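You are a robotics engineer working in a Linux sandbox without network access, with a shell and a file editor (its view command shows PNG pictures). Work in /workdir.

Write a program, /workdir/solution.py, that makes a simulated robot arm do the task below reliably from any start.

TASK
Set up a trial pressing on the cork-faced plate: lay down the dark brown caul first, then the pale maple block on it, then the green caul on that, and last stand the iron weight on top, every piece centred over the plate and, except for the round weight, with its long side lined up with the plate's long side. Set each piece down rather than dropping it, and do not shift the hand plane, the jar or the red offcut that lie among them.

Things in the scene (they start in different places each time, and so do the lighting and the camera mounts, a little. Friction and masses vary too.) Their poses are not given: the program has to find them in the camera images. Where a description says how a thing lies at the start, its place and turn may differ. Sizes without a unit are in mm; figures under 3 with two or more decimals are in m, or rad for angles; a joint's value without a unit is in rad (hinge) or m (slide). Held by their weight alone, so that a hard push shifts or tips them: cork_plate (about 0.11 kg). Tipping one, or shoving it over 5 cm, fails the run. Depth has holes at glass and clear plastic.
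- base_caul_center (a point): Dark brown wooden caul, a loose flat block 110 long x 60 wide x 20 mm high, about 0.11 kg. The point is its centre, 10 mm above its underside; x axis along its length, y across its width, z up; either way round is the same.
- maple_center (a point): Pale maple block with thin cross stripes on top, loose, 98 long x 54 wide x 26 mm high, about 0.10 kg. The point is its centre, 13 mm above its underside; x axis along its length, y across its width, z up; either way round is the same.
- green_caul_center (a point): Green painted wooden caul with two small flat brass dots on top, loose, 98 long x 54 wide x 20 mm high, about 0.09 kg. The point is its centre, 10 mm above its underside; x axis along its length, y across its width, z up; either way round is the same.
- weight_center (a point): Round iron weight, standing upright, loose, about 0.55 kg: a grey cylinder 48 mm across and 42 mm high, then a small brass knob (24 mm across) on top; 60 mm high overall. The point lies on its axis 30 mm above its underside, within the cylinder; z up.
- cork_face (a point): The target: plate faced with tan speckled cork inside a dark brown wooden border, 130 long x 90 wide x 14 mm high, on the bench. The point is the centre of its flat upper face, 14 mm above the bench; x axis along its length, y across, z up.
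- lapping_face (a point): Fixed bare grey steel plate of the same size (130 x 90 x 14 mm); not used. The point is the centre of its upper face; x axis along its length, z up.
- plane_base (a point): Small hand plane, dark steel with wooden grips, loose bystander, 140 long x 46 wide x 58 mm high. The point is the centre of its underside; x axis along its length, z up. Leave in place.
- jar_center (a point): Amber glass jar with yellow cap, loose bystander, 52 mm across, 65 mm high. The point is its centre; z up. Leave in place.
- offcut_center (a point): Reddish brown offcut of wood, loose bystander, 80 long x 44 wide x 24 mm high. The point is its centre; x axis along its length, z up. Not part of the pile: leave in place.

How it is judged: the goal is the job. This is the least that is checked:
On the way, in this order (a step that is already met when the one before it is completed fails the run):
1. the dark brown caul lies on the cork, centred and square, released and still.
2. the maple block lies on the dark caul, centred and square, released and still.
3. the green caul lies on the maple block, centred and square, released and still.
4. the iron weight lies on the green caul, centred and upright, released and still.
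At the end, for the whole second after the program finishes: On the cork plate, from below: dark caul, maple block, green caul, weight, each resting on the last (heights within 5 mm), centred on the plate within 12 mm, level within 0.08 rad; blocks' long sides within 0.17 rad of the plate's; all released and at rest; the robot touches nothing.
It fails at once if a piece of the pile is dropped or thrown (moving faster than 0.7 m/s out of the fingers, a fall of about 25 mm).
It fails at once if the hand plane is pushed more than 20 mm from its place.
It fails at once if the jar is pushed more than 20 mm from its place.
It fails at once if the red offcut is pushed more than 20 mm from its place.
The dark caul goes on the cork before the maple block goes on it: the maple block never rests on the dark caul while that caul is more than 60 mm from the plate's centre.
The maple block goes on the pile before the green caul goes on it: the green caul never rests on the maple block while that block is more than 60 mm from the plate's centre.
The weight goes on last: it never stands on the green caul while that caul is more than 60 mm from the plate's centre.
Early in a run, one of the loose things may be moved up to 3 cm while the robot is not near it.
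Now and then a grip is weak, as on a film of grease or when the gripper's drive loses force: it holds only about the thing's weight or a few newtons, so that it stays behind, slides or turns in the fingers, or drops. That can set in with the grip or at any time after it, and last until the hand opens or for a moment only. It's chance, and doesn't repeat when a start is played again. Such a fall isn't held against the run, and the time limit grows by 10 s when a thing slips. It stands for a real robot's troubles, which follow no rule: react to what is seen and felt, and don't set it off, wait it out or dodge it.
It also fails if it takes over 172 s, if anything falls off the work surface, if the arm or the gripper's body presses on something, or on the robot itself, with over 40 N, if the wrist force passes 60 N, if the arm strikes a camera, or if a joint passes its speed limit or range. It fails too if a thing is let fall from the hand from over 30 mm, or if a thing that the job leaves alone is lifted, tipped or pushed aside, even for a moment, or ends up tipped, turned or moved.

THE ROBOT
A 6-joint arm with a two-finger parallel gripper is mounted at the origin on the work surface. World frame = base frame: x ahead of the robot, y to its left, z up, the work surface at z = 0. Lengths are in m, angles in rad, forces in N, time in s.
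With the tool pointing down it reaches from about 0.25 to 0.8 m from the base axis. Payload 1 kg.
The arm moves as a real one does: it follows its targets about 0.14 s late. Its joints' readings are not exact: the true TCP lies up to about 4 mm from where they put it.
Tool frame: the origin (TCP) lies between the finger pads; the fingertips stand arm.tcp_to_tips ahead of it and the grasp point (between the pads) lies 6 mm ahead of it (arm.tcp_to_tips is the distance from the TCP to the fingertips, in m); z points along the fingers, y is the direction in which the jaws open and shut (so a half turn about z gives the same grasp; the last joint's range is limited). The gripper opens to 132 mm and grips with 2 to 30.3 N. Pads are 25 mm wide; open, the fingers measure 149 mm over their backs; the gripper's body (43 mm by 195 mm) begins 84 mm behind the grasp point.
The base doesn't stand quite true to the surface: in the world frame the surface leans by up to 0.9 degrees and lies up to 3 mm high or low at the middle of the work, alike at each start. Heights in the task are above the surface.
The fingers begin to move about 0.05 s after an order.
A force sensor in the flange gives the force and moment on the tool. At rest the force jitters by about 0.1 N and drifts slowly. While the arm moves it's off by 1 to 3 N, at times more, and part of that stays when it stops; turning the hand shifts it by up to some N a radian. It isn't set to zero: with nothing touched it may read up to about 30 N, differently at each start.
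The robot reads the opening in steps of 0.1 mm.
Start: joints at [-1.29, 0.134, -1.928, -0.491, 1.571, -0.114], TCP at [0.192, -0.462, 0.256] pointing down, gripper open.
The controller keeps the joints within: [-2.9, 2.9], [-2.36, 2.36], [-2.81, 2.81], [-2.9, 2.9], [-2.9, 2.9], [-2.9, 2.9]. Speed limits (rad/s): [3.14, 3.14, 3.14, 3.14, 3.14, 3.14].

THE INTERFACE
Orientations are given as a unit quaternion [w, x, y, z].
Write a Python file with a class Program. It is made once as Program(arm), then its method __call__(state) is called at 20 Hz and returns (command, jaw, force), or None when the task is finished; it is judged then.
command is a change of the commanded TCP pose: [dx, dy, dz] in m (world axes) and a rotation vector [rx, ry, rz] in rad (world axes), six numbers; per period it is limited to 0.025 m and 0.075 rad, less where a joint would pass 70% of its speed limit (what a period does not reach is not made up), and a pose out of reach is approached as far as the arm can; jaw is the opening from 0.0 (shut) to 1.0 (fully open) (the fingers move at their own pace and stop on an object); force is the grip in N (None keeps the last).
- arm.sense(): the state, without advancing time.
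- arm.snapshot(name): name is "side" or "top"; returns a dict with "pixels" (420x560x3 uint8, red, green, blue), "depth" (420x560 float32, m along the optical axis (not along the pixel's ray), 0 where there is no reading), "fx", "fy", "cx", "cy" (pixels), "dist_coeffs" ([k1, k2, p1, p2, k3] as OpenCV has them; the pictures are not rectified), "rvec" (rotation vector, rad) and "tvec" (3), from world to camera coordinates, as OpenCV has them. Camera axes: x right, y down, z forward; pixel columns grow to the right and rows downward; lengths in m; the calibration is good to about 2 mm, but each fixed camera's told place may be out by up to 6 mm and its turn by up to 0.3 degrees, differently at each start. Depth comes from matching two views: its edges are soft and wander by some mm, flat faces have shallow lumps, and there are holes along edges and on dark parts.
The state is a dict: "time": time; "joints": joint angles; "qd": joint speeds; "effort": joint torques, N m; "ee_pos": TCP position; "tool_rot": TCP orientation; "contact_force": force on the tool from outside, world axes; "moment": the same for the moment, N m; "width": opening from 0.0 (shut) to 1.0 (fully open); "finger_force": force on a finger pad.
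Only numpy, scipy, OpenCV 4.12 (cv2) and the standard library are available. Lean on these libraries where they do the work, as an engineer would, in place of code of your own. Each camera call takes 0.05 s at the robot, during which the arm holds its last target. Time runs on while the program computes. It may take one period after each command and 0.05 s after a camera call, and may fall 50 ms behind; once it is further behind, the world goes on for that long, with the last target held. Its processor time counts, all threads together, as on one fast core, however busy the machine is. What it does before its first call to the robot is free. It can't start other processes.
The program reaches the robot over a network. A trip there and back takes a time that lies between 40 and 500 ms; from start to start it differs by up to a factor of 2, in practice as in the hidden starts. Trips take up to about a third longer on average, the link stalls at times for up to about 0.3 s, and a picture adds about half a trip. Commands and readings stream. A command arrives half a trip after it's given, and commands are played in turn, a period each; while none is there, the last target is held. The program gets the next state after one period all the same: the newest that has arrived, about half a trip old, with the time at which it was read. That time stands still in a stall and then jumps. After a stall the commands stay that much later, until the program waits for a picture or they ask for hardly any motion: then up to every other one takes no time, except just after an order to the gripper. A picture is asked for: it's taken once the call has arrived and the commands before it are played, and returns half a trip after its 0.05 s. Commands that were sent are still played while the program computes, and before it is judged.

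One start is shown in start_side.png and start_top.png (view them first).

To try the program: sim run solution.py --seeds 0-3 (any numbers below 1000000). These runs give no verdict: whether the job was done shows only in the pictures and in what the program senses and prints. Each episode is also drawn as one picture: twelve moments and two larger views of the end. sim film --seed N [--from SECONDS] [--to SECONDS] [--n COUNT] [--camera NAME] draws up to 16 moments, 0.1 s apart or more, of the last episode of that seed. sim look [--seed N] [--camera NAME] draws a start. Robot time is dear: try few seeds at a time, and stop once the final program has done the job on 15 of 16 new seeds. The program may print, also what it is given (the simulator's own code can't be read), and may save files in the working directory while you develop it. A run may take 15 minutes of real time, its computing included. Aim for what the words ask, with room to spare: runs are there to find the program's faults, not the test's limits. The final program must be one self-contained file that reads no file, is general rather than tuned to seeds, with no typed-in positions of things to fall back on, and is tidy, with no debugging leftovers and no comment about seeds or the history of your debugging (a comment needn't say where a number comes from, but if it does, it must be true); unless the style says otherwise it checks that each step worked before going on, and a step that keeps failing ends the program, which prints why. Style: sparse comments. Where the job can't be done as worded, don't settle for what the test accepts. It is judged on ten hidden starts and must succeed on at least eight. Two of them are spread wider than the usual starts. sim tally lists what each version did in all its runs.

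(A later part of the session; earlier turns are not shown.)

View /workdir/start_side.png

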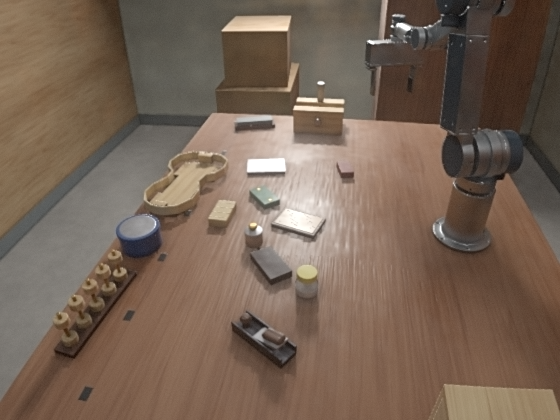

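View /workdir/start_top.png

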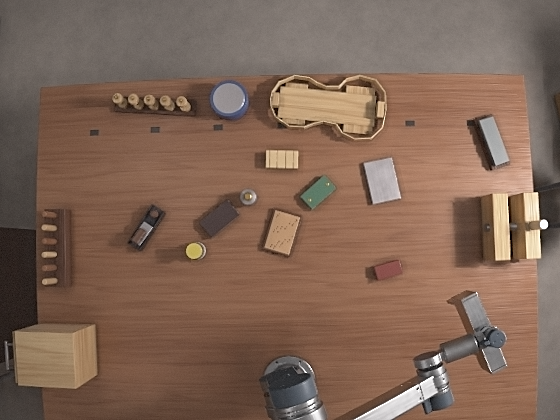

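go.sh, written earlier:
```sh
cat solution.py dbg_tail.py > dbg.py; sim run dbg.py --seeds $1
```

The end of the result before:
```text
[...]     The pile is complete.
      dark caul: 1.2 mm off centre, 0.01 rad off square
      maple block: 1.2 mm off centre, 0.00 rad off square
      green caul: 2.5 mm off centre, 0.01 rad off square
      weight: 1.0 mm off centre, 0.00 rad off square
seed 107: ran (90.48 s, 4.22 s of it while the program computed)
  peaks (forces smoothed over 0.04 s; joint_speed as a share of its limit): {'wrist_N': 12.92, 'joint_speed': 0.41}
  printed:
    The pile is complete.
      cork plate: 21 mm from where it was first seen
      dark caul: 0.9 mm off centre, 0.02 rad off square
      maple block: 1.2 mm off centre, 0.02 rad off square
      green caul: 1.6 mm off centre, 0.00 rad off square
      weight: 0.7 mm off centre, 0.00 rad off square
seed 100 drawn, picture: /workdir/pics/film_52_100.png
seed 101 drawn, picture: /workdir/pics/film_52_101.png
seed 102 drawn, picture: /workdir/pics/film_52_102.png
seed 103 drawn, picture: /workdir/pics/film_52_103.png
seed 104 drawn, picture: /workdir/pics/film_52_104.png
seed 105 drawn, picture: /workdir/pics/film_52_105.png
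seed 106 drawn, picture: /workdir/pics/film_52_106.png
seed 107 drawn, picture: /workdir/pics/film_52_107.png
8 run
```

```bash
cd /workdir; cat > ends.py <<'E'
import cv2,numpy as np,sys
T=[]
for f in sys.argv[1:]:
    a=cv2.imread(f)[675:];T.append(np.hstack([a[100:350,90:510],a[130:380,660:1100]]))
cv2.imwrite('m.png',cv2.resize(np.vstack([np.hstack(T[i:i+2]) for i in range(0,len(T),2)]),None,fx=1.15,fy=1.15,interpolation=cv2.INTER_CUBIC))
E
python3 ends.py pics/film_52_10?.png; sim film --seed 100 --camera top --n 16
```

View /workdir/m.png

```text
picture: /workdir/pics/part_0_100.png
```

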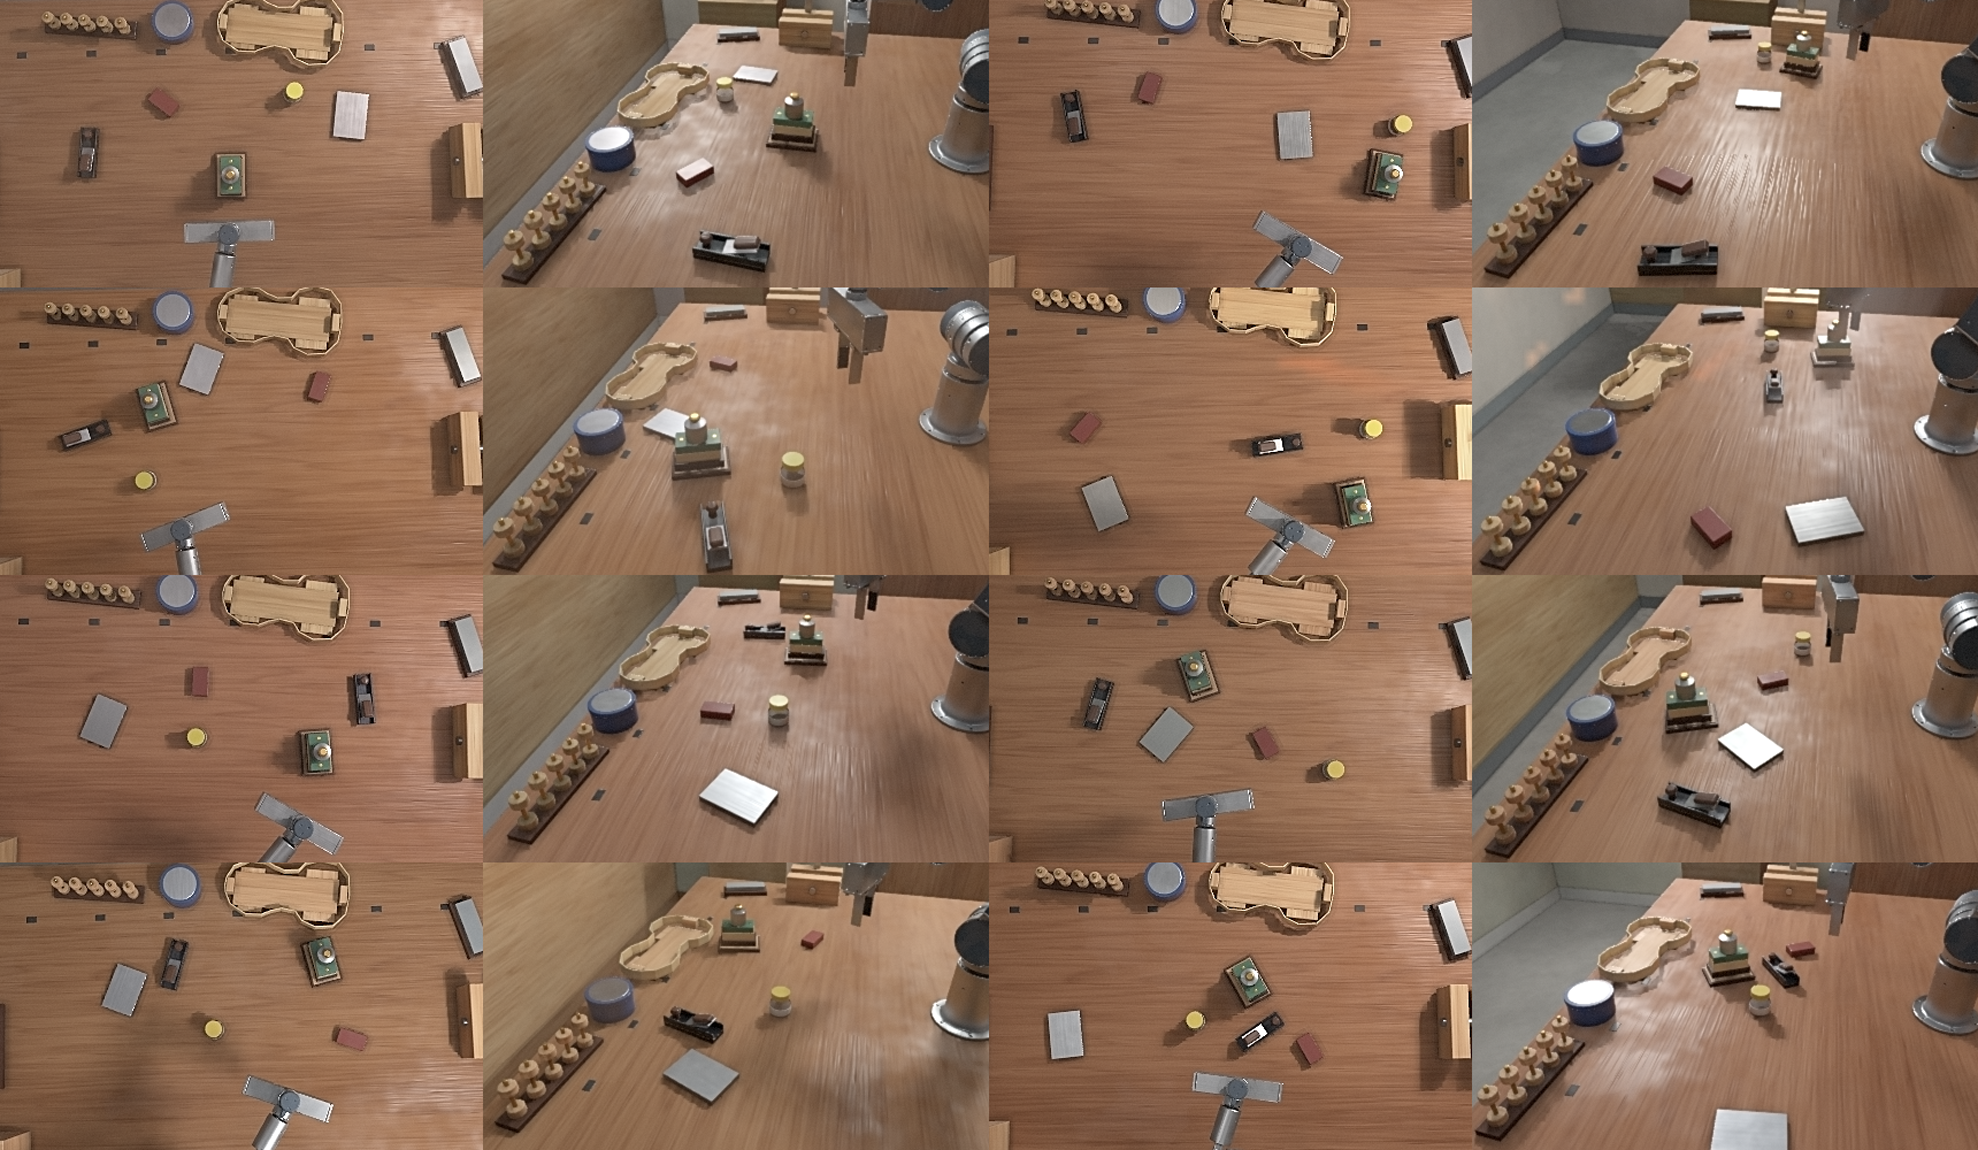

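View /workdir/pics/part_0_100.png

```bash
cd /workdir; python3 -c "
import cv2,numpy as np
a=cv2.imread('pics/part_0_100.png');print(a.shape)
h,w=a.shape[0]//4,a.shape[1]//4
T=[a[i//4*h:(i//4+1)*h,i%4*w:(i%4+1)*w] for i in range(16)]
s=w/600;x,y=int(166*s),int(232*s);r=int(30*s)
f=lambda t:cv2.cvtColor(t[y-r:y+r,x-r:x+r],cv2.COLOR_BGR2GRAY).astype(np.float32)
for t in T: print(np.round(np.array(cv2.phaseCorrelate(f(T[0]),f(t))[0])*2.85/s,1),end=' ')"
```

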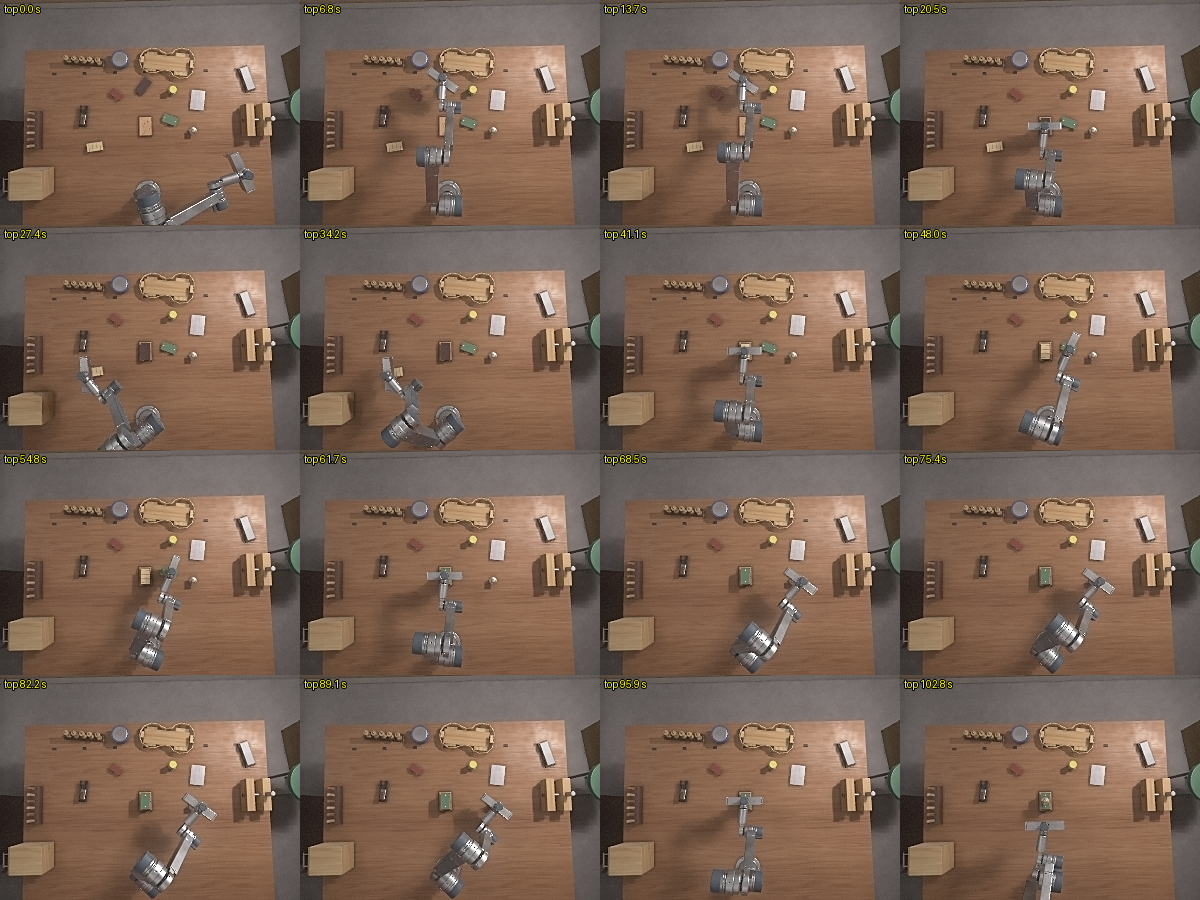

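```text
(900, 1200, 3)
[0. 0.] [-0.1  0.2] [-0.1 -0.4] [-0.1  0.1] [-0.1 -0.6] [-0.1 -0.4] [-0.1 -0.2] [-0.1 -0.1] [0.  0.1] [-0.  -0.1] [-0.  -0.2] [-0.  -0.3] [-0.  0.] [0.  0.1] [-0.1 -0.1] [0.  0.1]
```

```bash
cd /workdir; sim run solution.py --seeds 108-115; python3 ends.py $(ls -t pics/film_*_1{08,09,10,11,12,13,14,15}.png | sort)
```

View /workdir/m.png

```text
seed 108: ran (93.18 s, 4.41 s of it while the program computed)
  peaks (forces smoothed over 0.04 s; joint_speed as a share of its limit): {'wrist_N': 19.32, 'joint_speed': 0.39}
  printed:
    The pile is complete.
      cork plate: 25 mm from where it was first seen
      dark caul: 2.0 mm off centre, 0.00 rad off square
      maple block: 2.4 mm off centre, 0.00 rad off square
      green caul: 4.3 mm off centre, 0.01 rad off square
      weight: 2.1 mm off centre, 0.00 rad off square
seed 109: ran (99.88 s, 4.95 s of it while the program computed)
  peaks (forces smoothed over 0.04 s; joint_speed as a share of its limit): {'wrist_N': 17.32, 'joint_speed': 0.39}
  printed:
    Something moved near the dark caul; looking again.
    The pile is complete.
      dark caul: 2.9 mm off centre, 0.03 rad off square
      maple block: 0.2 mm off centre, 0.01 rad off square
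      green caul: 0.8 mm off centre, 0.00 rad off square
      weight: 3.3 mm off centre, 0.00 rad off square
seed 110: ran (114.92 s, 5.1 s of it while the program computed)
  peaks (forces smoothed over 0.04 s; joint_speed as a share of its limit): {'wrist_N': 18.18, 'joint_speed': 0.41}
  printed:
    Poor grip on the dark caul: 60 mm, 6 N.
    The pile is complete.
      dark caul: 3.1 mm off centre, 0.01 rad off square
      maple block: 0.2 mm off centre, 0.02 rad off square
      green caul: 1.7 mm off centre, 0.00 rad off square
      weight: 3.4 mm off centre, 0.00 rad off square
seed 111: ran (94.8 s, 4.45 s of it while the program computed)
  peaks (forces smoothed over 0.04 s; joint_speed as a share of its limit): {'wrist_N': 17.83, 'joint_speed': 0.41}
  printed:
    The pile is complete.
      dark caul: 1.2 mm off centre, 0.01 rad off square
      maple block: 3.2 mm off centre, 0.00 rad off square
      green caul: 2.5 mm off centre, 0.02 rad off square
      weight: 1.5 mm off centre, 0.00 rad off square
seed 112: ran (103.52 s, 4.91 s of it while the program computed)
  peaks (forces smoothed over 0.04 s; joint_speed as a share of its limit): {'wrist_N': 13.99, 'joint_speed': 0.44}
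  printed:
    The green caul slipped.
    The pile is complete.
      dark caul: 2.4 mm off centre, 0.00 rad off square
      maple block: 1.9 mm off centre, 0.02 rad off square
      green caul: 1.0 mm off centre, 0.01 rad off square
      weight: 2.5 mm off centre, 0.00 rad off square
seed 113: ran (92.12 s, 4.12 s of it while the program computed)
  peaks (forces smoothed over 0.04 s; joint_speed as a share of its limit): {'wrist_N': 18.48, 'joint_speed': 0.39}
  printed:
    The pile is complete.
      dark caul: 3.7 mm off centre, 0.00 rad off square
      maple block: 1.1 mm off centre, 0.01 rad off square
      green caul: 2.6 mm off centre, 0.02 rad off square
      weight: 6.4 mm off centre, 0.00 rad off square
seed 114: ran (92.32 s, 4.17 s of it while the program computed)
  peaks (forces smoothed over 0.04 s; joint_speed as a share of its limit): {'wrist_N': 15.07, 'joint_speed': 0.45}
  printed:
    The pile is complete.
      dark caul: 3.3 mm off centre, 0.07 rad off square
      maple block: 1.3 mm off centre, 0.01 rad off square
      green caul: 1.0 mm off centre, 0.02 rad off square
      weight: 1.4 mm off centre, 0.00 rad off square
seed 115: ran (90.89 s, 4.27 s of it while the program computed)
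  peaks (forces smoothed over 0.04 s; joint_speed as a share of its limit): {'wrist_N': 16.25, 'joint_speed': 0.4}
  printed:
    The pile is complete.
      dark caul: 3.9 mm off centre, 0.01 rad off square
      maple block: 2.0 mm off centre, 0.00 rad off square
      green caul: 3.1 mm off centre, 0.00 rad off square
      weight: 1.8 mm off centre, 0.00 rad off square
seed 108 drawn, picture: /workdir/pics/film_60_108.png
seed 109 drawn, picture: /workdir/pics/film_60_109.png
seed 110 drawn, picture: /workdir/pics/film_60_110.png
seed 111 drawn, picture: /workdir/pics/film_60_111.png
seed 112 drawn, picture: /workdir/pics/film_60_112.png
seed 113 drawn, picture: /workdir/pics/film_60_113.png
seed 114 drawn, picture: /workdir/pics/film_60_114.png
seed 115 drawn, picture: /workdir/pics/film_60_115.png
8 run
```

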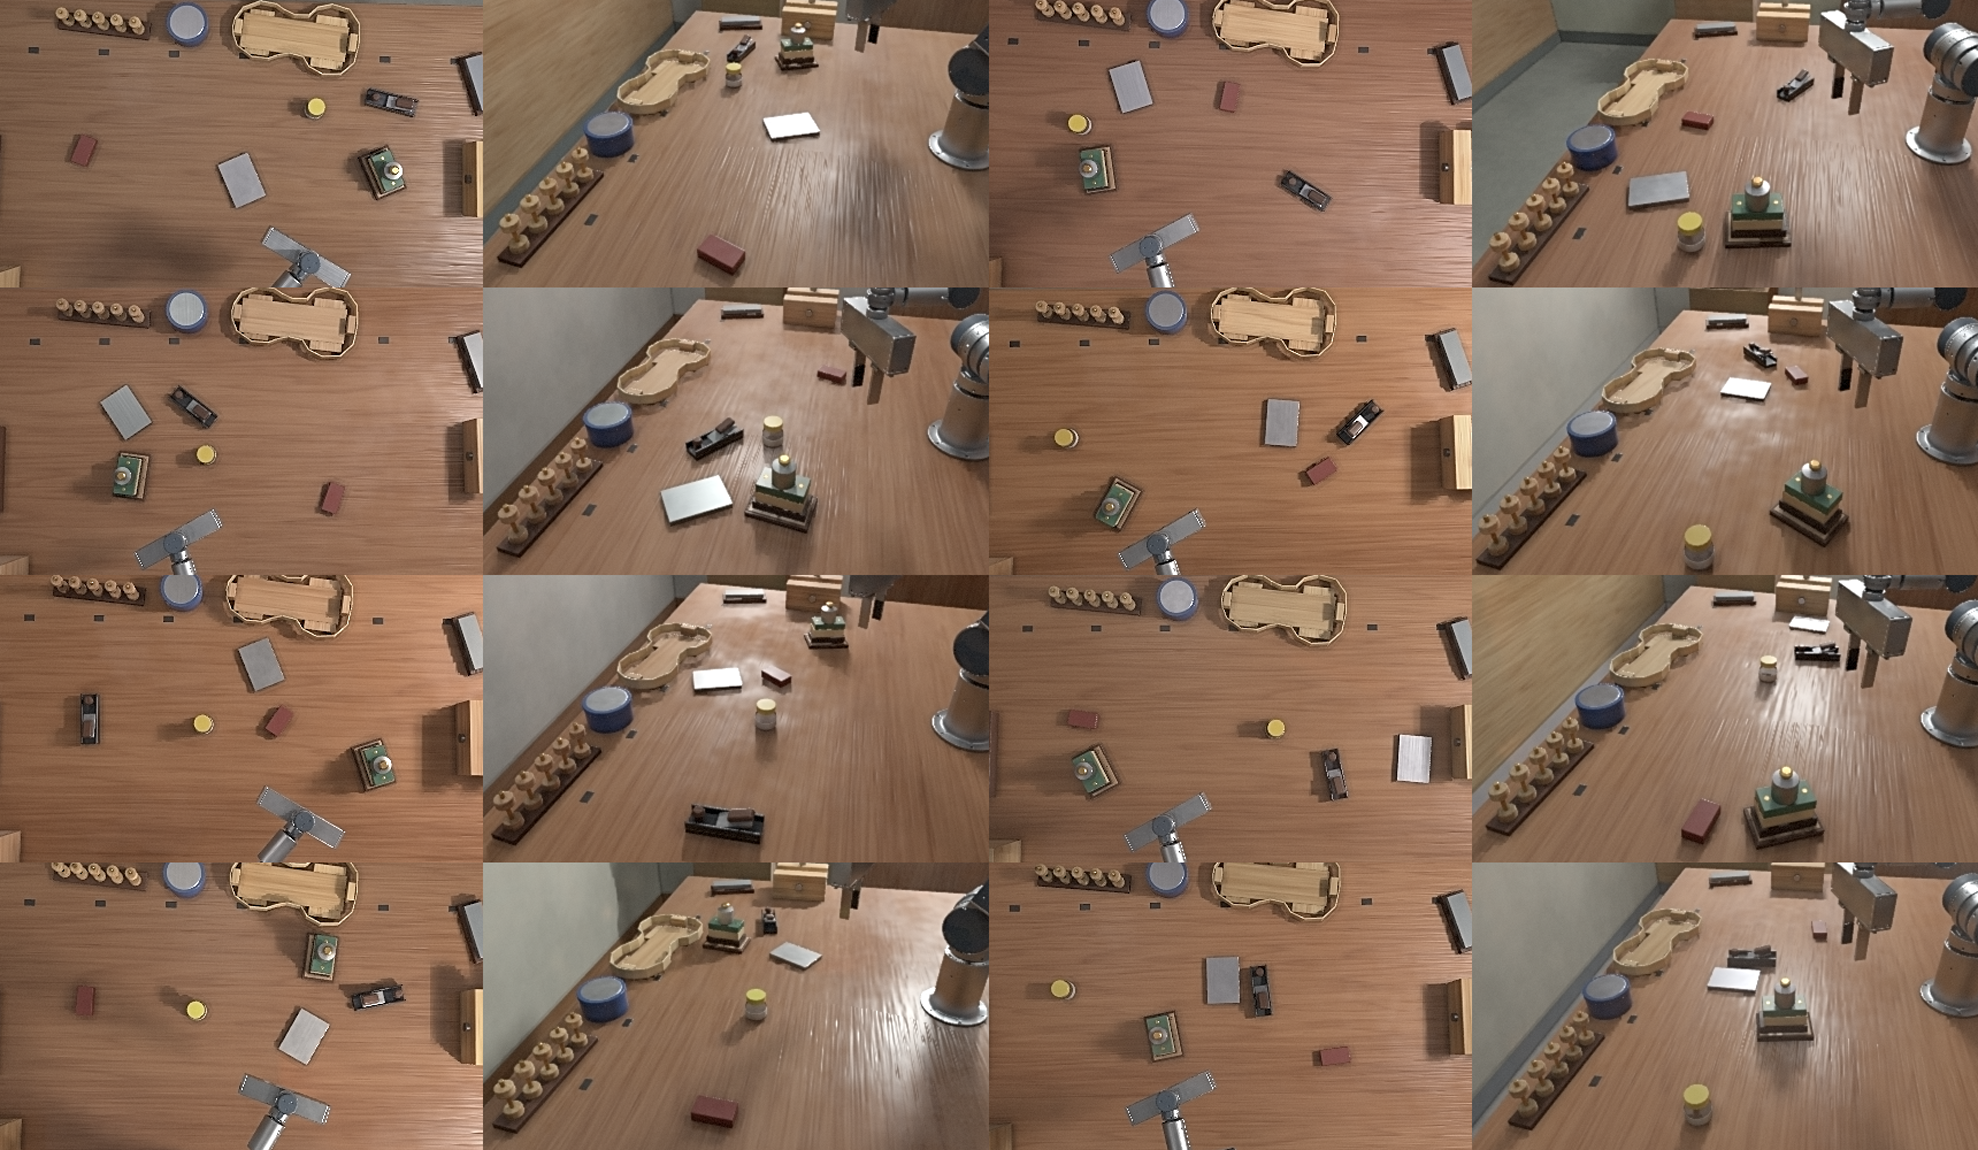

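```bash
cd /workdir; for s in 101 107 108; do sim film --seed $s --camera top --from 0 --to 12 --n 4; done; sim film --seed 102 --n 16; sim film --seed 110 --n 16; sim film --seed 112 --from 48 --to 66 --n 16;  sim film --seed 100 --from 73 --to 81 --n 16; sim tally; python3 - <<'E'
import cv2,glob,os,numpy as np
F=sorted(glob.glob('pics/part_*'),key=os.path.getmtime)[-7:];I=[cv2.imread(f) for f in F];print([i.shape for i in I])
cv2.imwrite('m.png',np.vstack(I[:3]));cv2.imwrite('m2.png',np.vstack([np.hstack(I[3:5]),np.hstack(I[5:])]))
E
```

View /workdir/m.png

View /workdir/m2.png

```text
picture: /workdir/pics/part_1_101.png
picture: /workdir/pics/part_2_107.png
picture: /workdir/pics/part_3_108.png
picture: /workdir/pics/part_4_102.png
picture: /workdir/pics/part_5_110.png
picture: /workdir/pics/part_6_112.png
picture: /workdir/pics/part_7_100.png
version 1, probe.py: 6 runs, on seeds 0-5; peak wrist force 0 N, highest fall 0 mm, largest shift of a thing to be left alone 0 mm
version 2, probe2.py: 1 runs, on seeds 0; peak wrist force 62 N, highest fall 0 mm, largest shift of a thing to be left alone 16 mm
version 3, probe2.py: 1 runs, on seeds 2; peak wrist force 39 N, highest fall 0 mm, largest shift of a thing to be left alone 0 mm
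version 4, probe.py: 24 runs, on seeds 10-33; peak wrist force 0 N, highest fall 0 mm, largest shift of a thing to be left alone 0 mm
version 5, dbg.py: 2 runs, on seeds 1-2; peak wrist force 21 N, highest fall 0 mm, largest shift of a thing to be left alone 0 mm
version 6, dbg.py: 4 runs, on seeds 3-6; peak wrist force 19 N, highest fall 0 mm, largest shift of a thing to be left alone 0 mm
version 7, dbg.py: 4 runs, on seeds 7-10; peak wrist force 20 N, highest fall 0 mm, largest shift of a thing to be left alone 0 mm
version 8, ia.py: 1 runs, on seeds 11; peak wrist force 13 N, highest fall 0 mm, largest shift of a thing to be left alone 0 mm
version 9, ib.py: 1 runs, on seeds 12; peak wrist force 18 N, highest fall 0 mm, largest shift of a thing to be left alone 0 mm
version 10, solution.py as it stands: 16 runs, on seeds 100-115; peak wrist force 22 N, highest fall 0 mm, largest shift of a thing to be left alone 0 mm
[(900, 1200, 3), (900, 1200, 3), (900, 1200, 3), (900, 1200, 3), (900, 1200, 3), (900, 1200, 3), (900, 1200, 3)]
```

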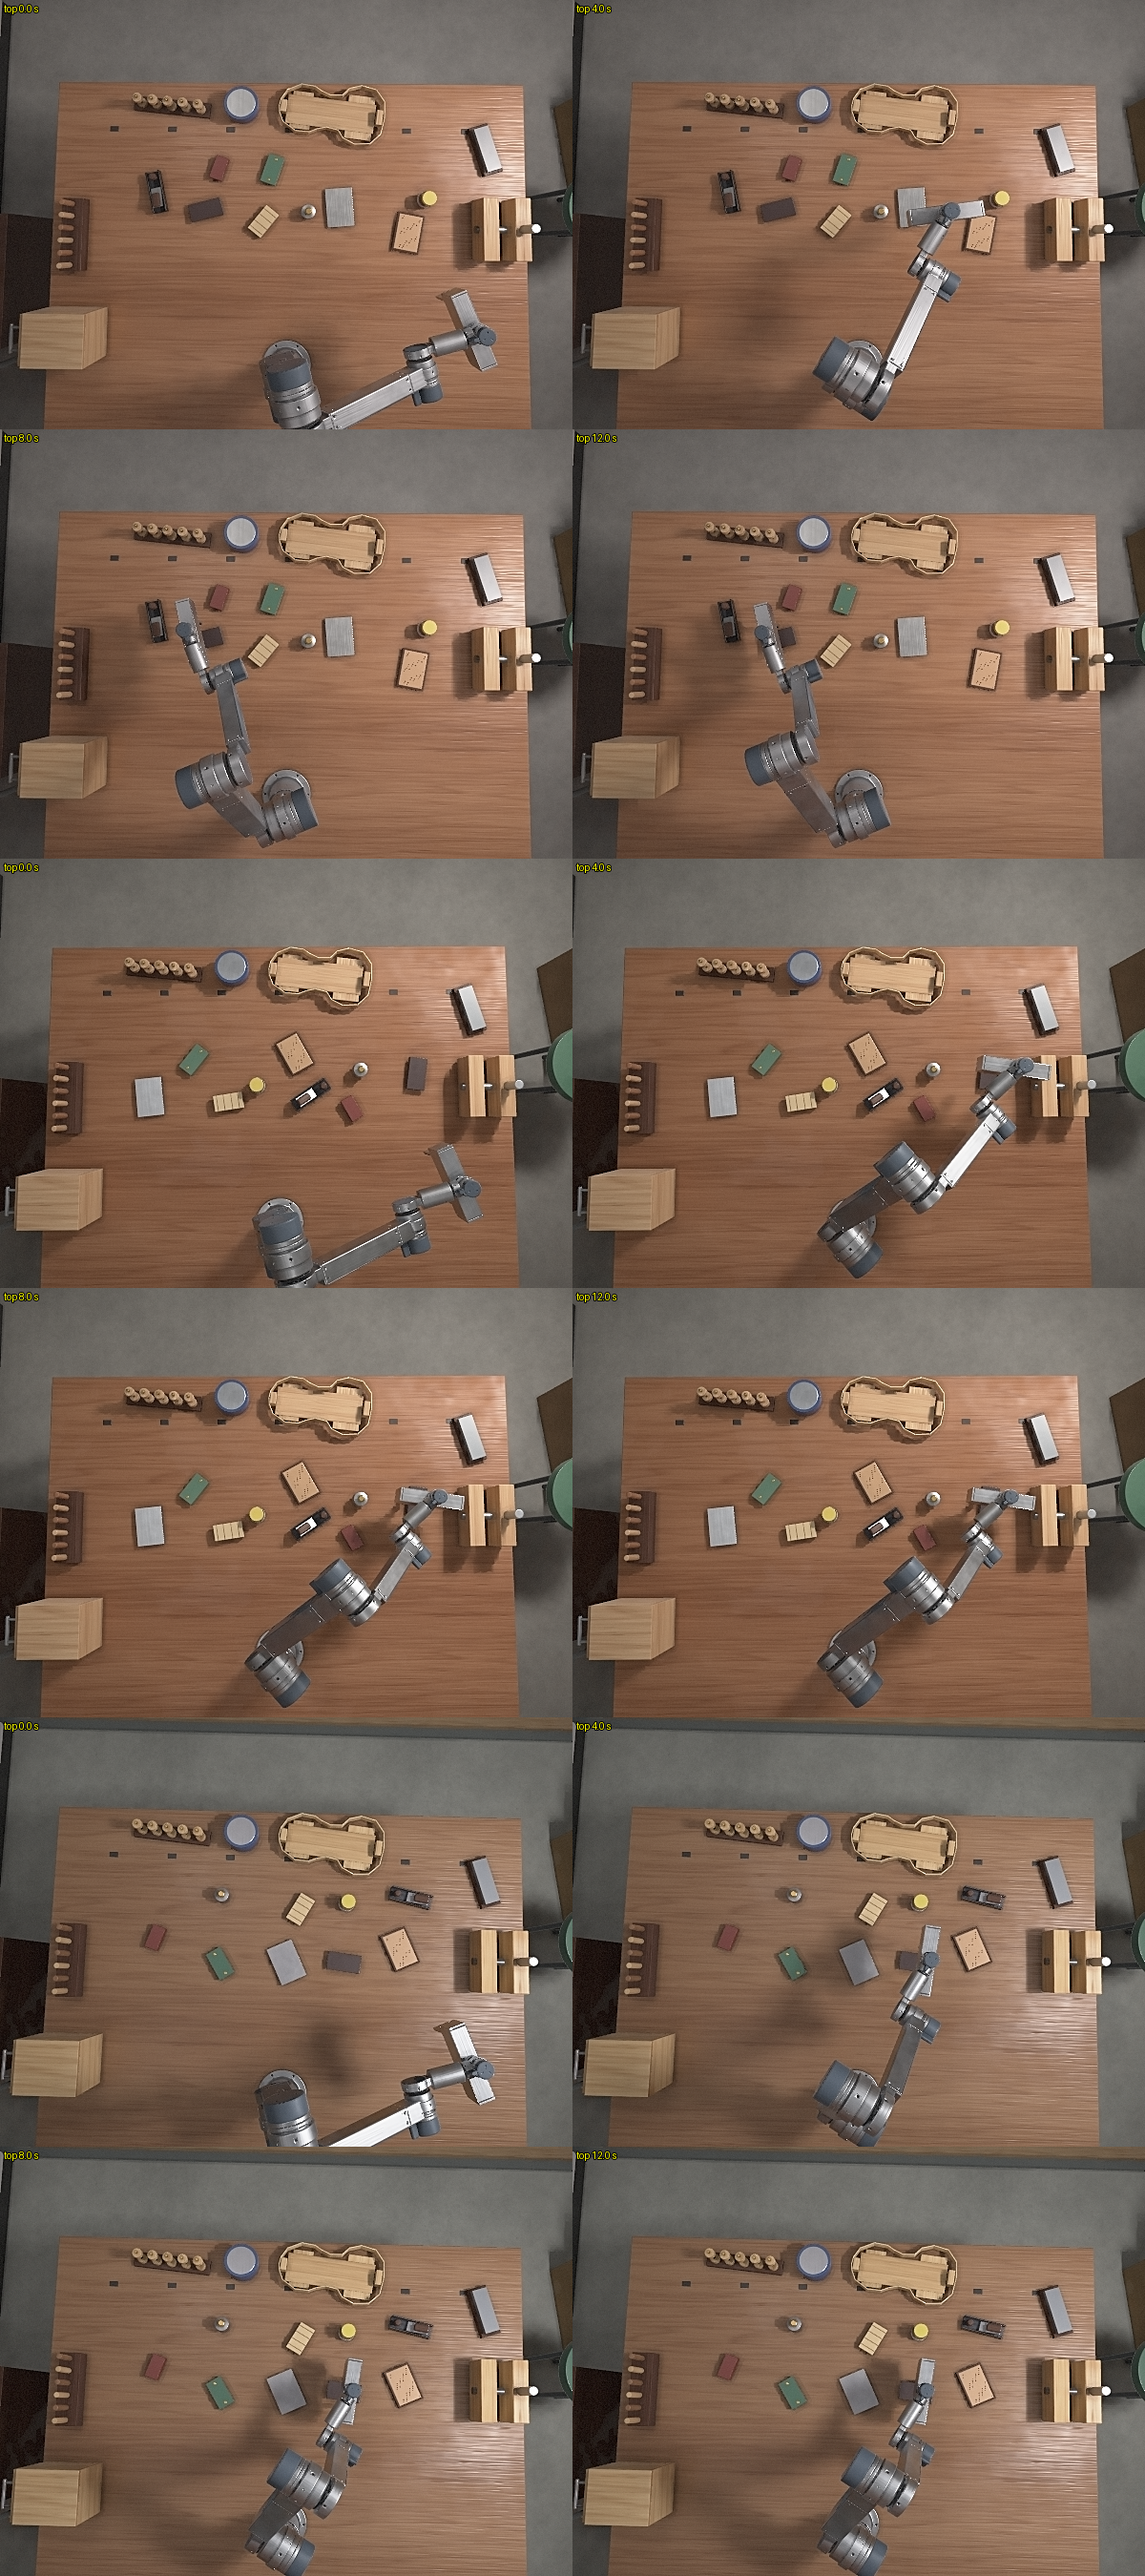

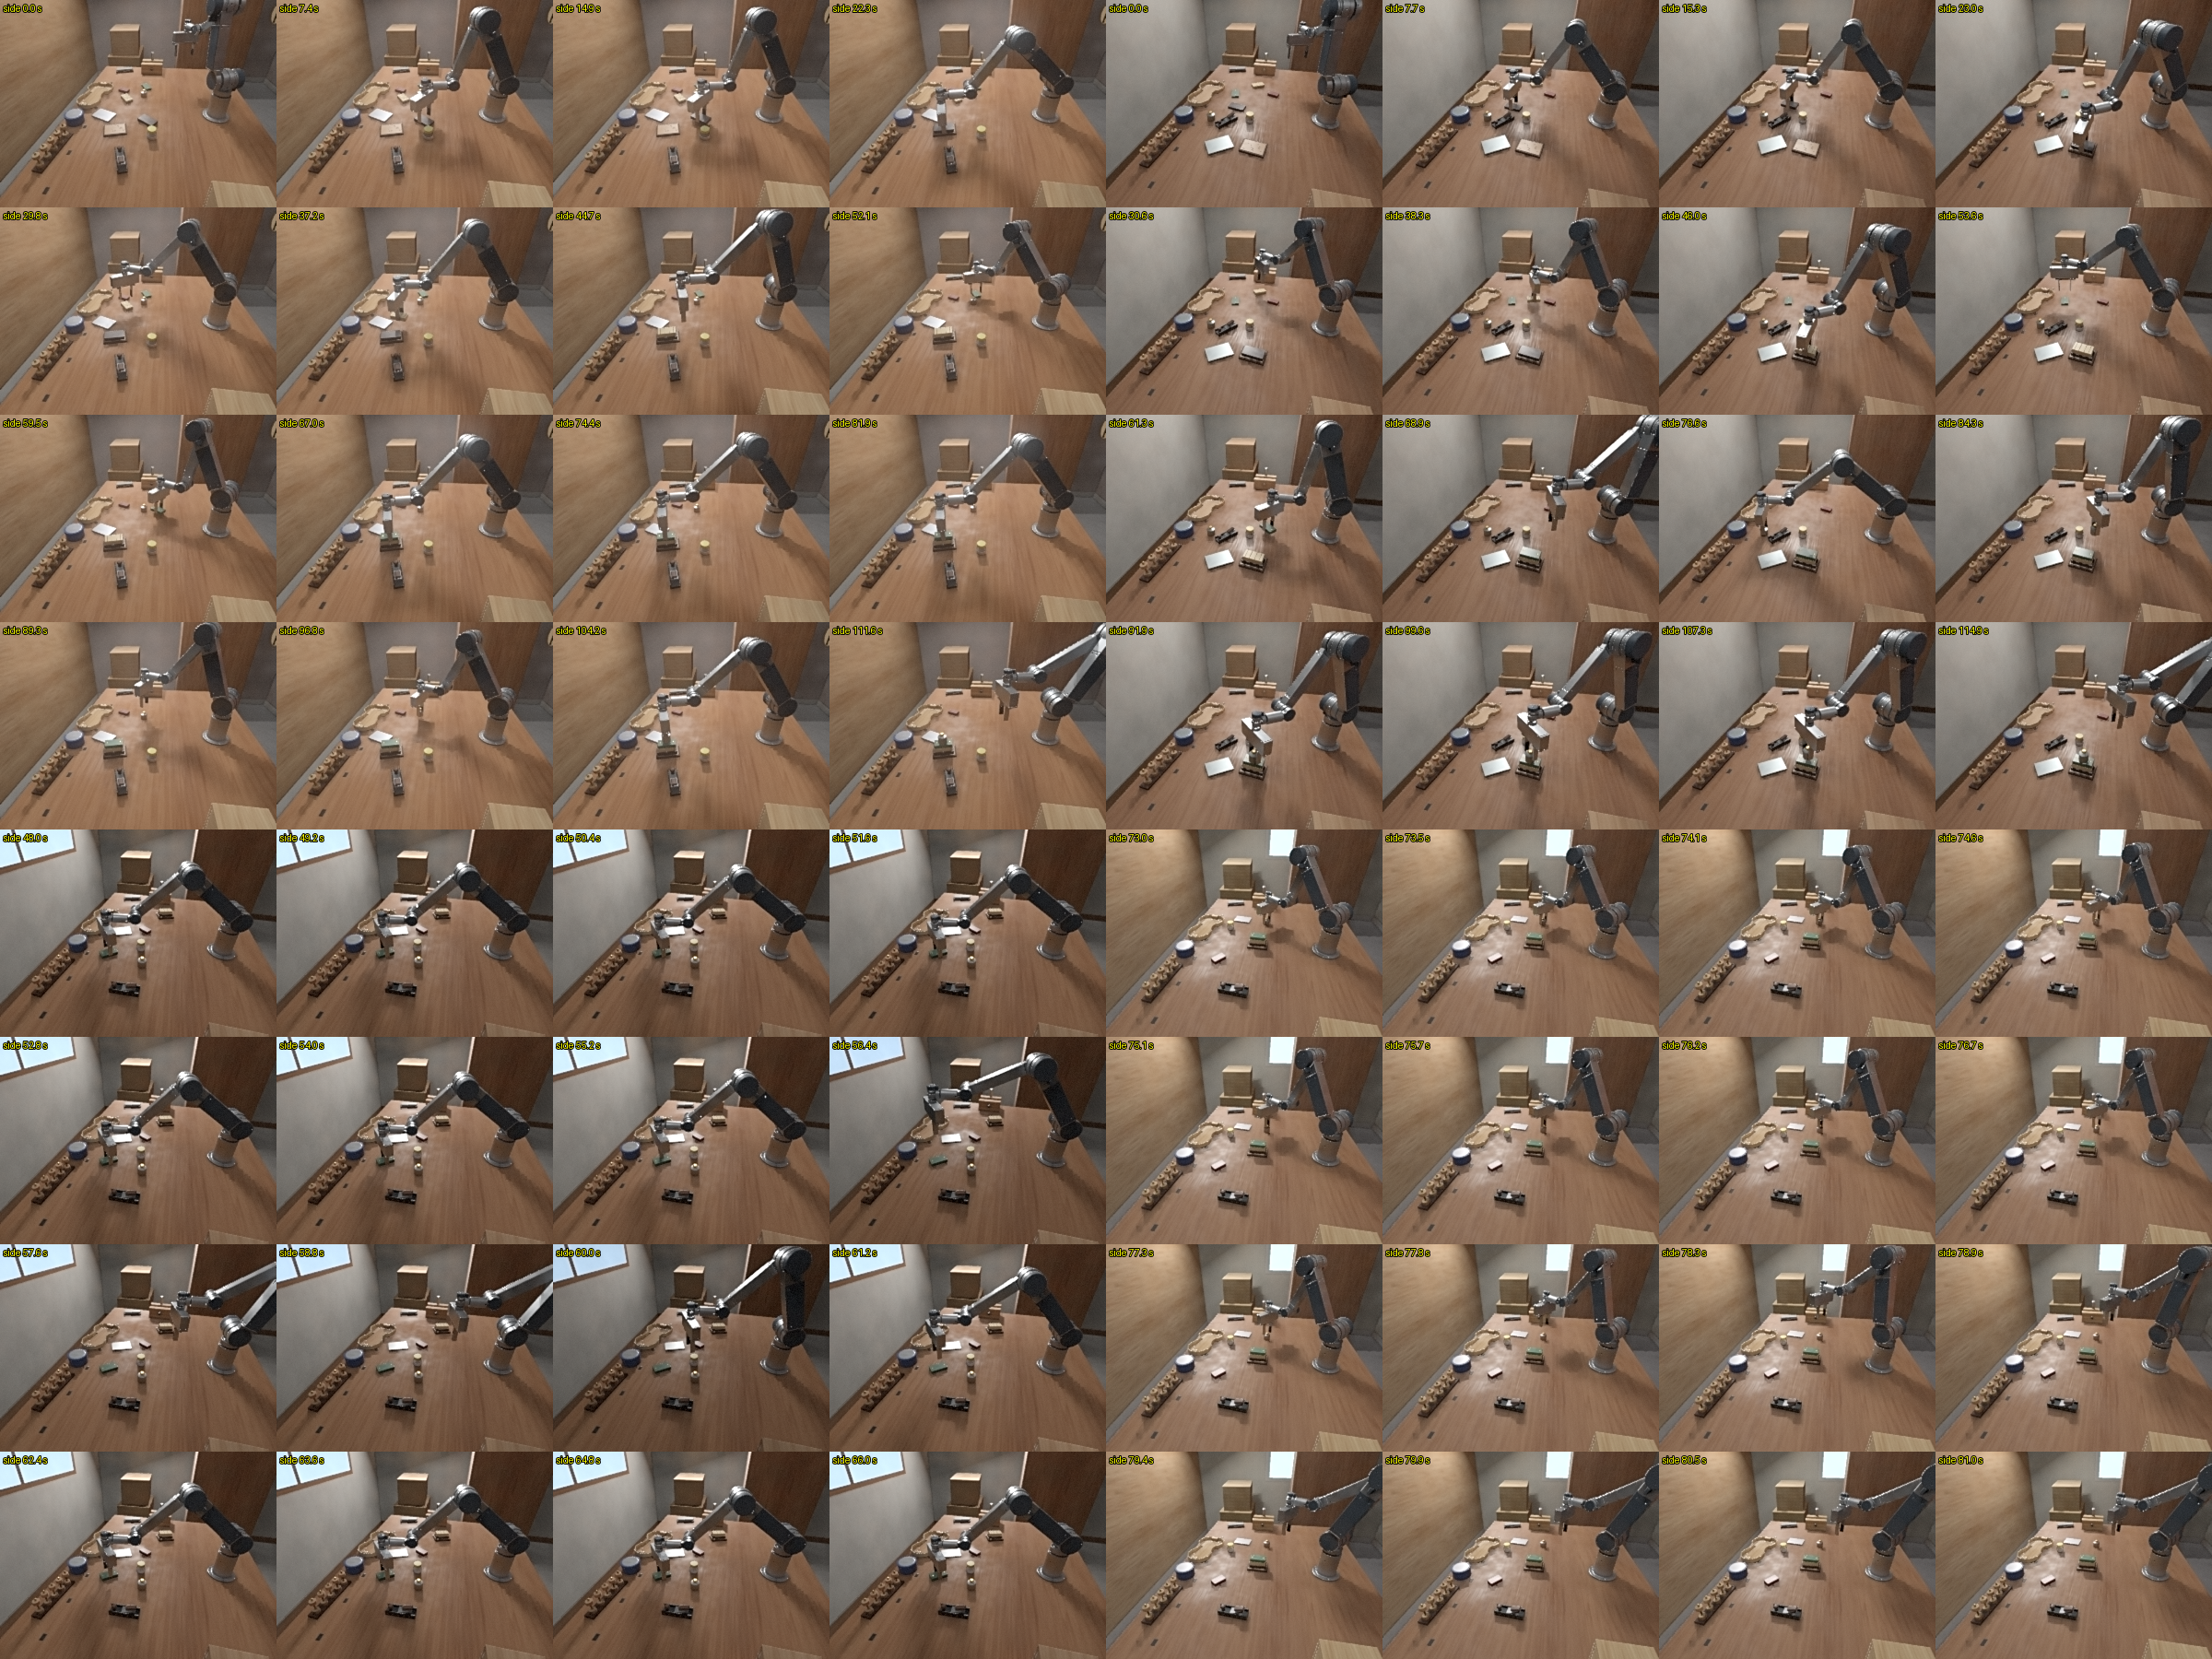

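```bash
cd /workdir; rm -rf t[0-9]*.py v.py v[0-9].py vis.py c.py lg.py ends.py probe*.py dbg*.py inj.py i[ab].py go.sh cases.pkl m.png m2.png data old __pycache__; ls; wc -l solution.py; sim tally | tail -1
```

```text
pics
solution.py
start_side.png
start_top.png
914 solution.py
version 10, solution.py as it stands: 16 runs, on seeds 100-115; peak wrist force 22 N, highest fall 0 mm, largest shift of a thing to be left alone 0 mm
```

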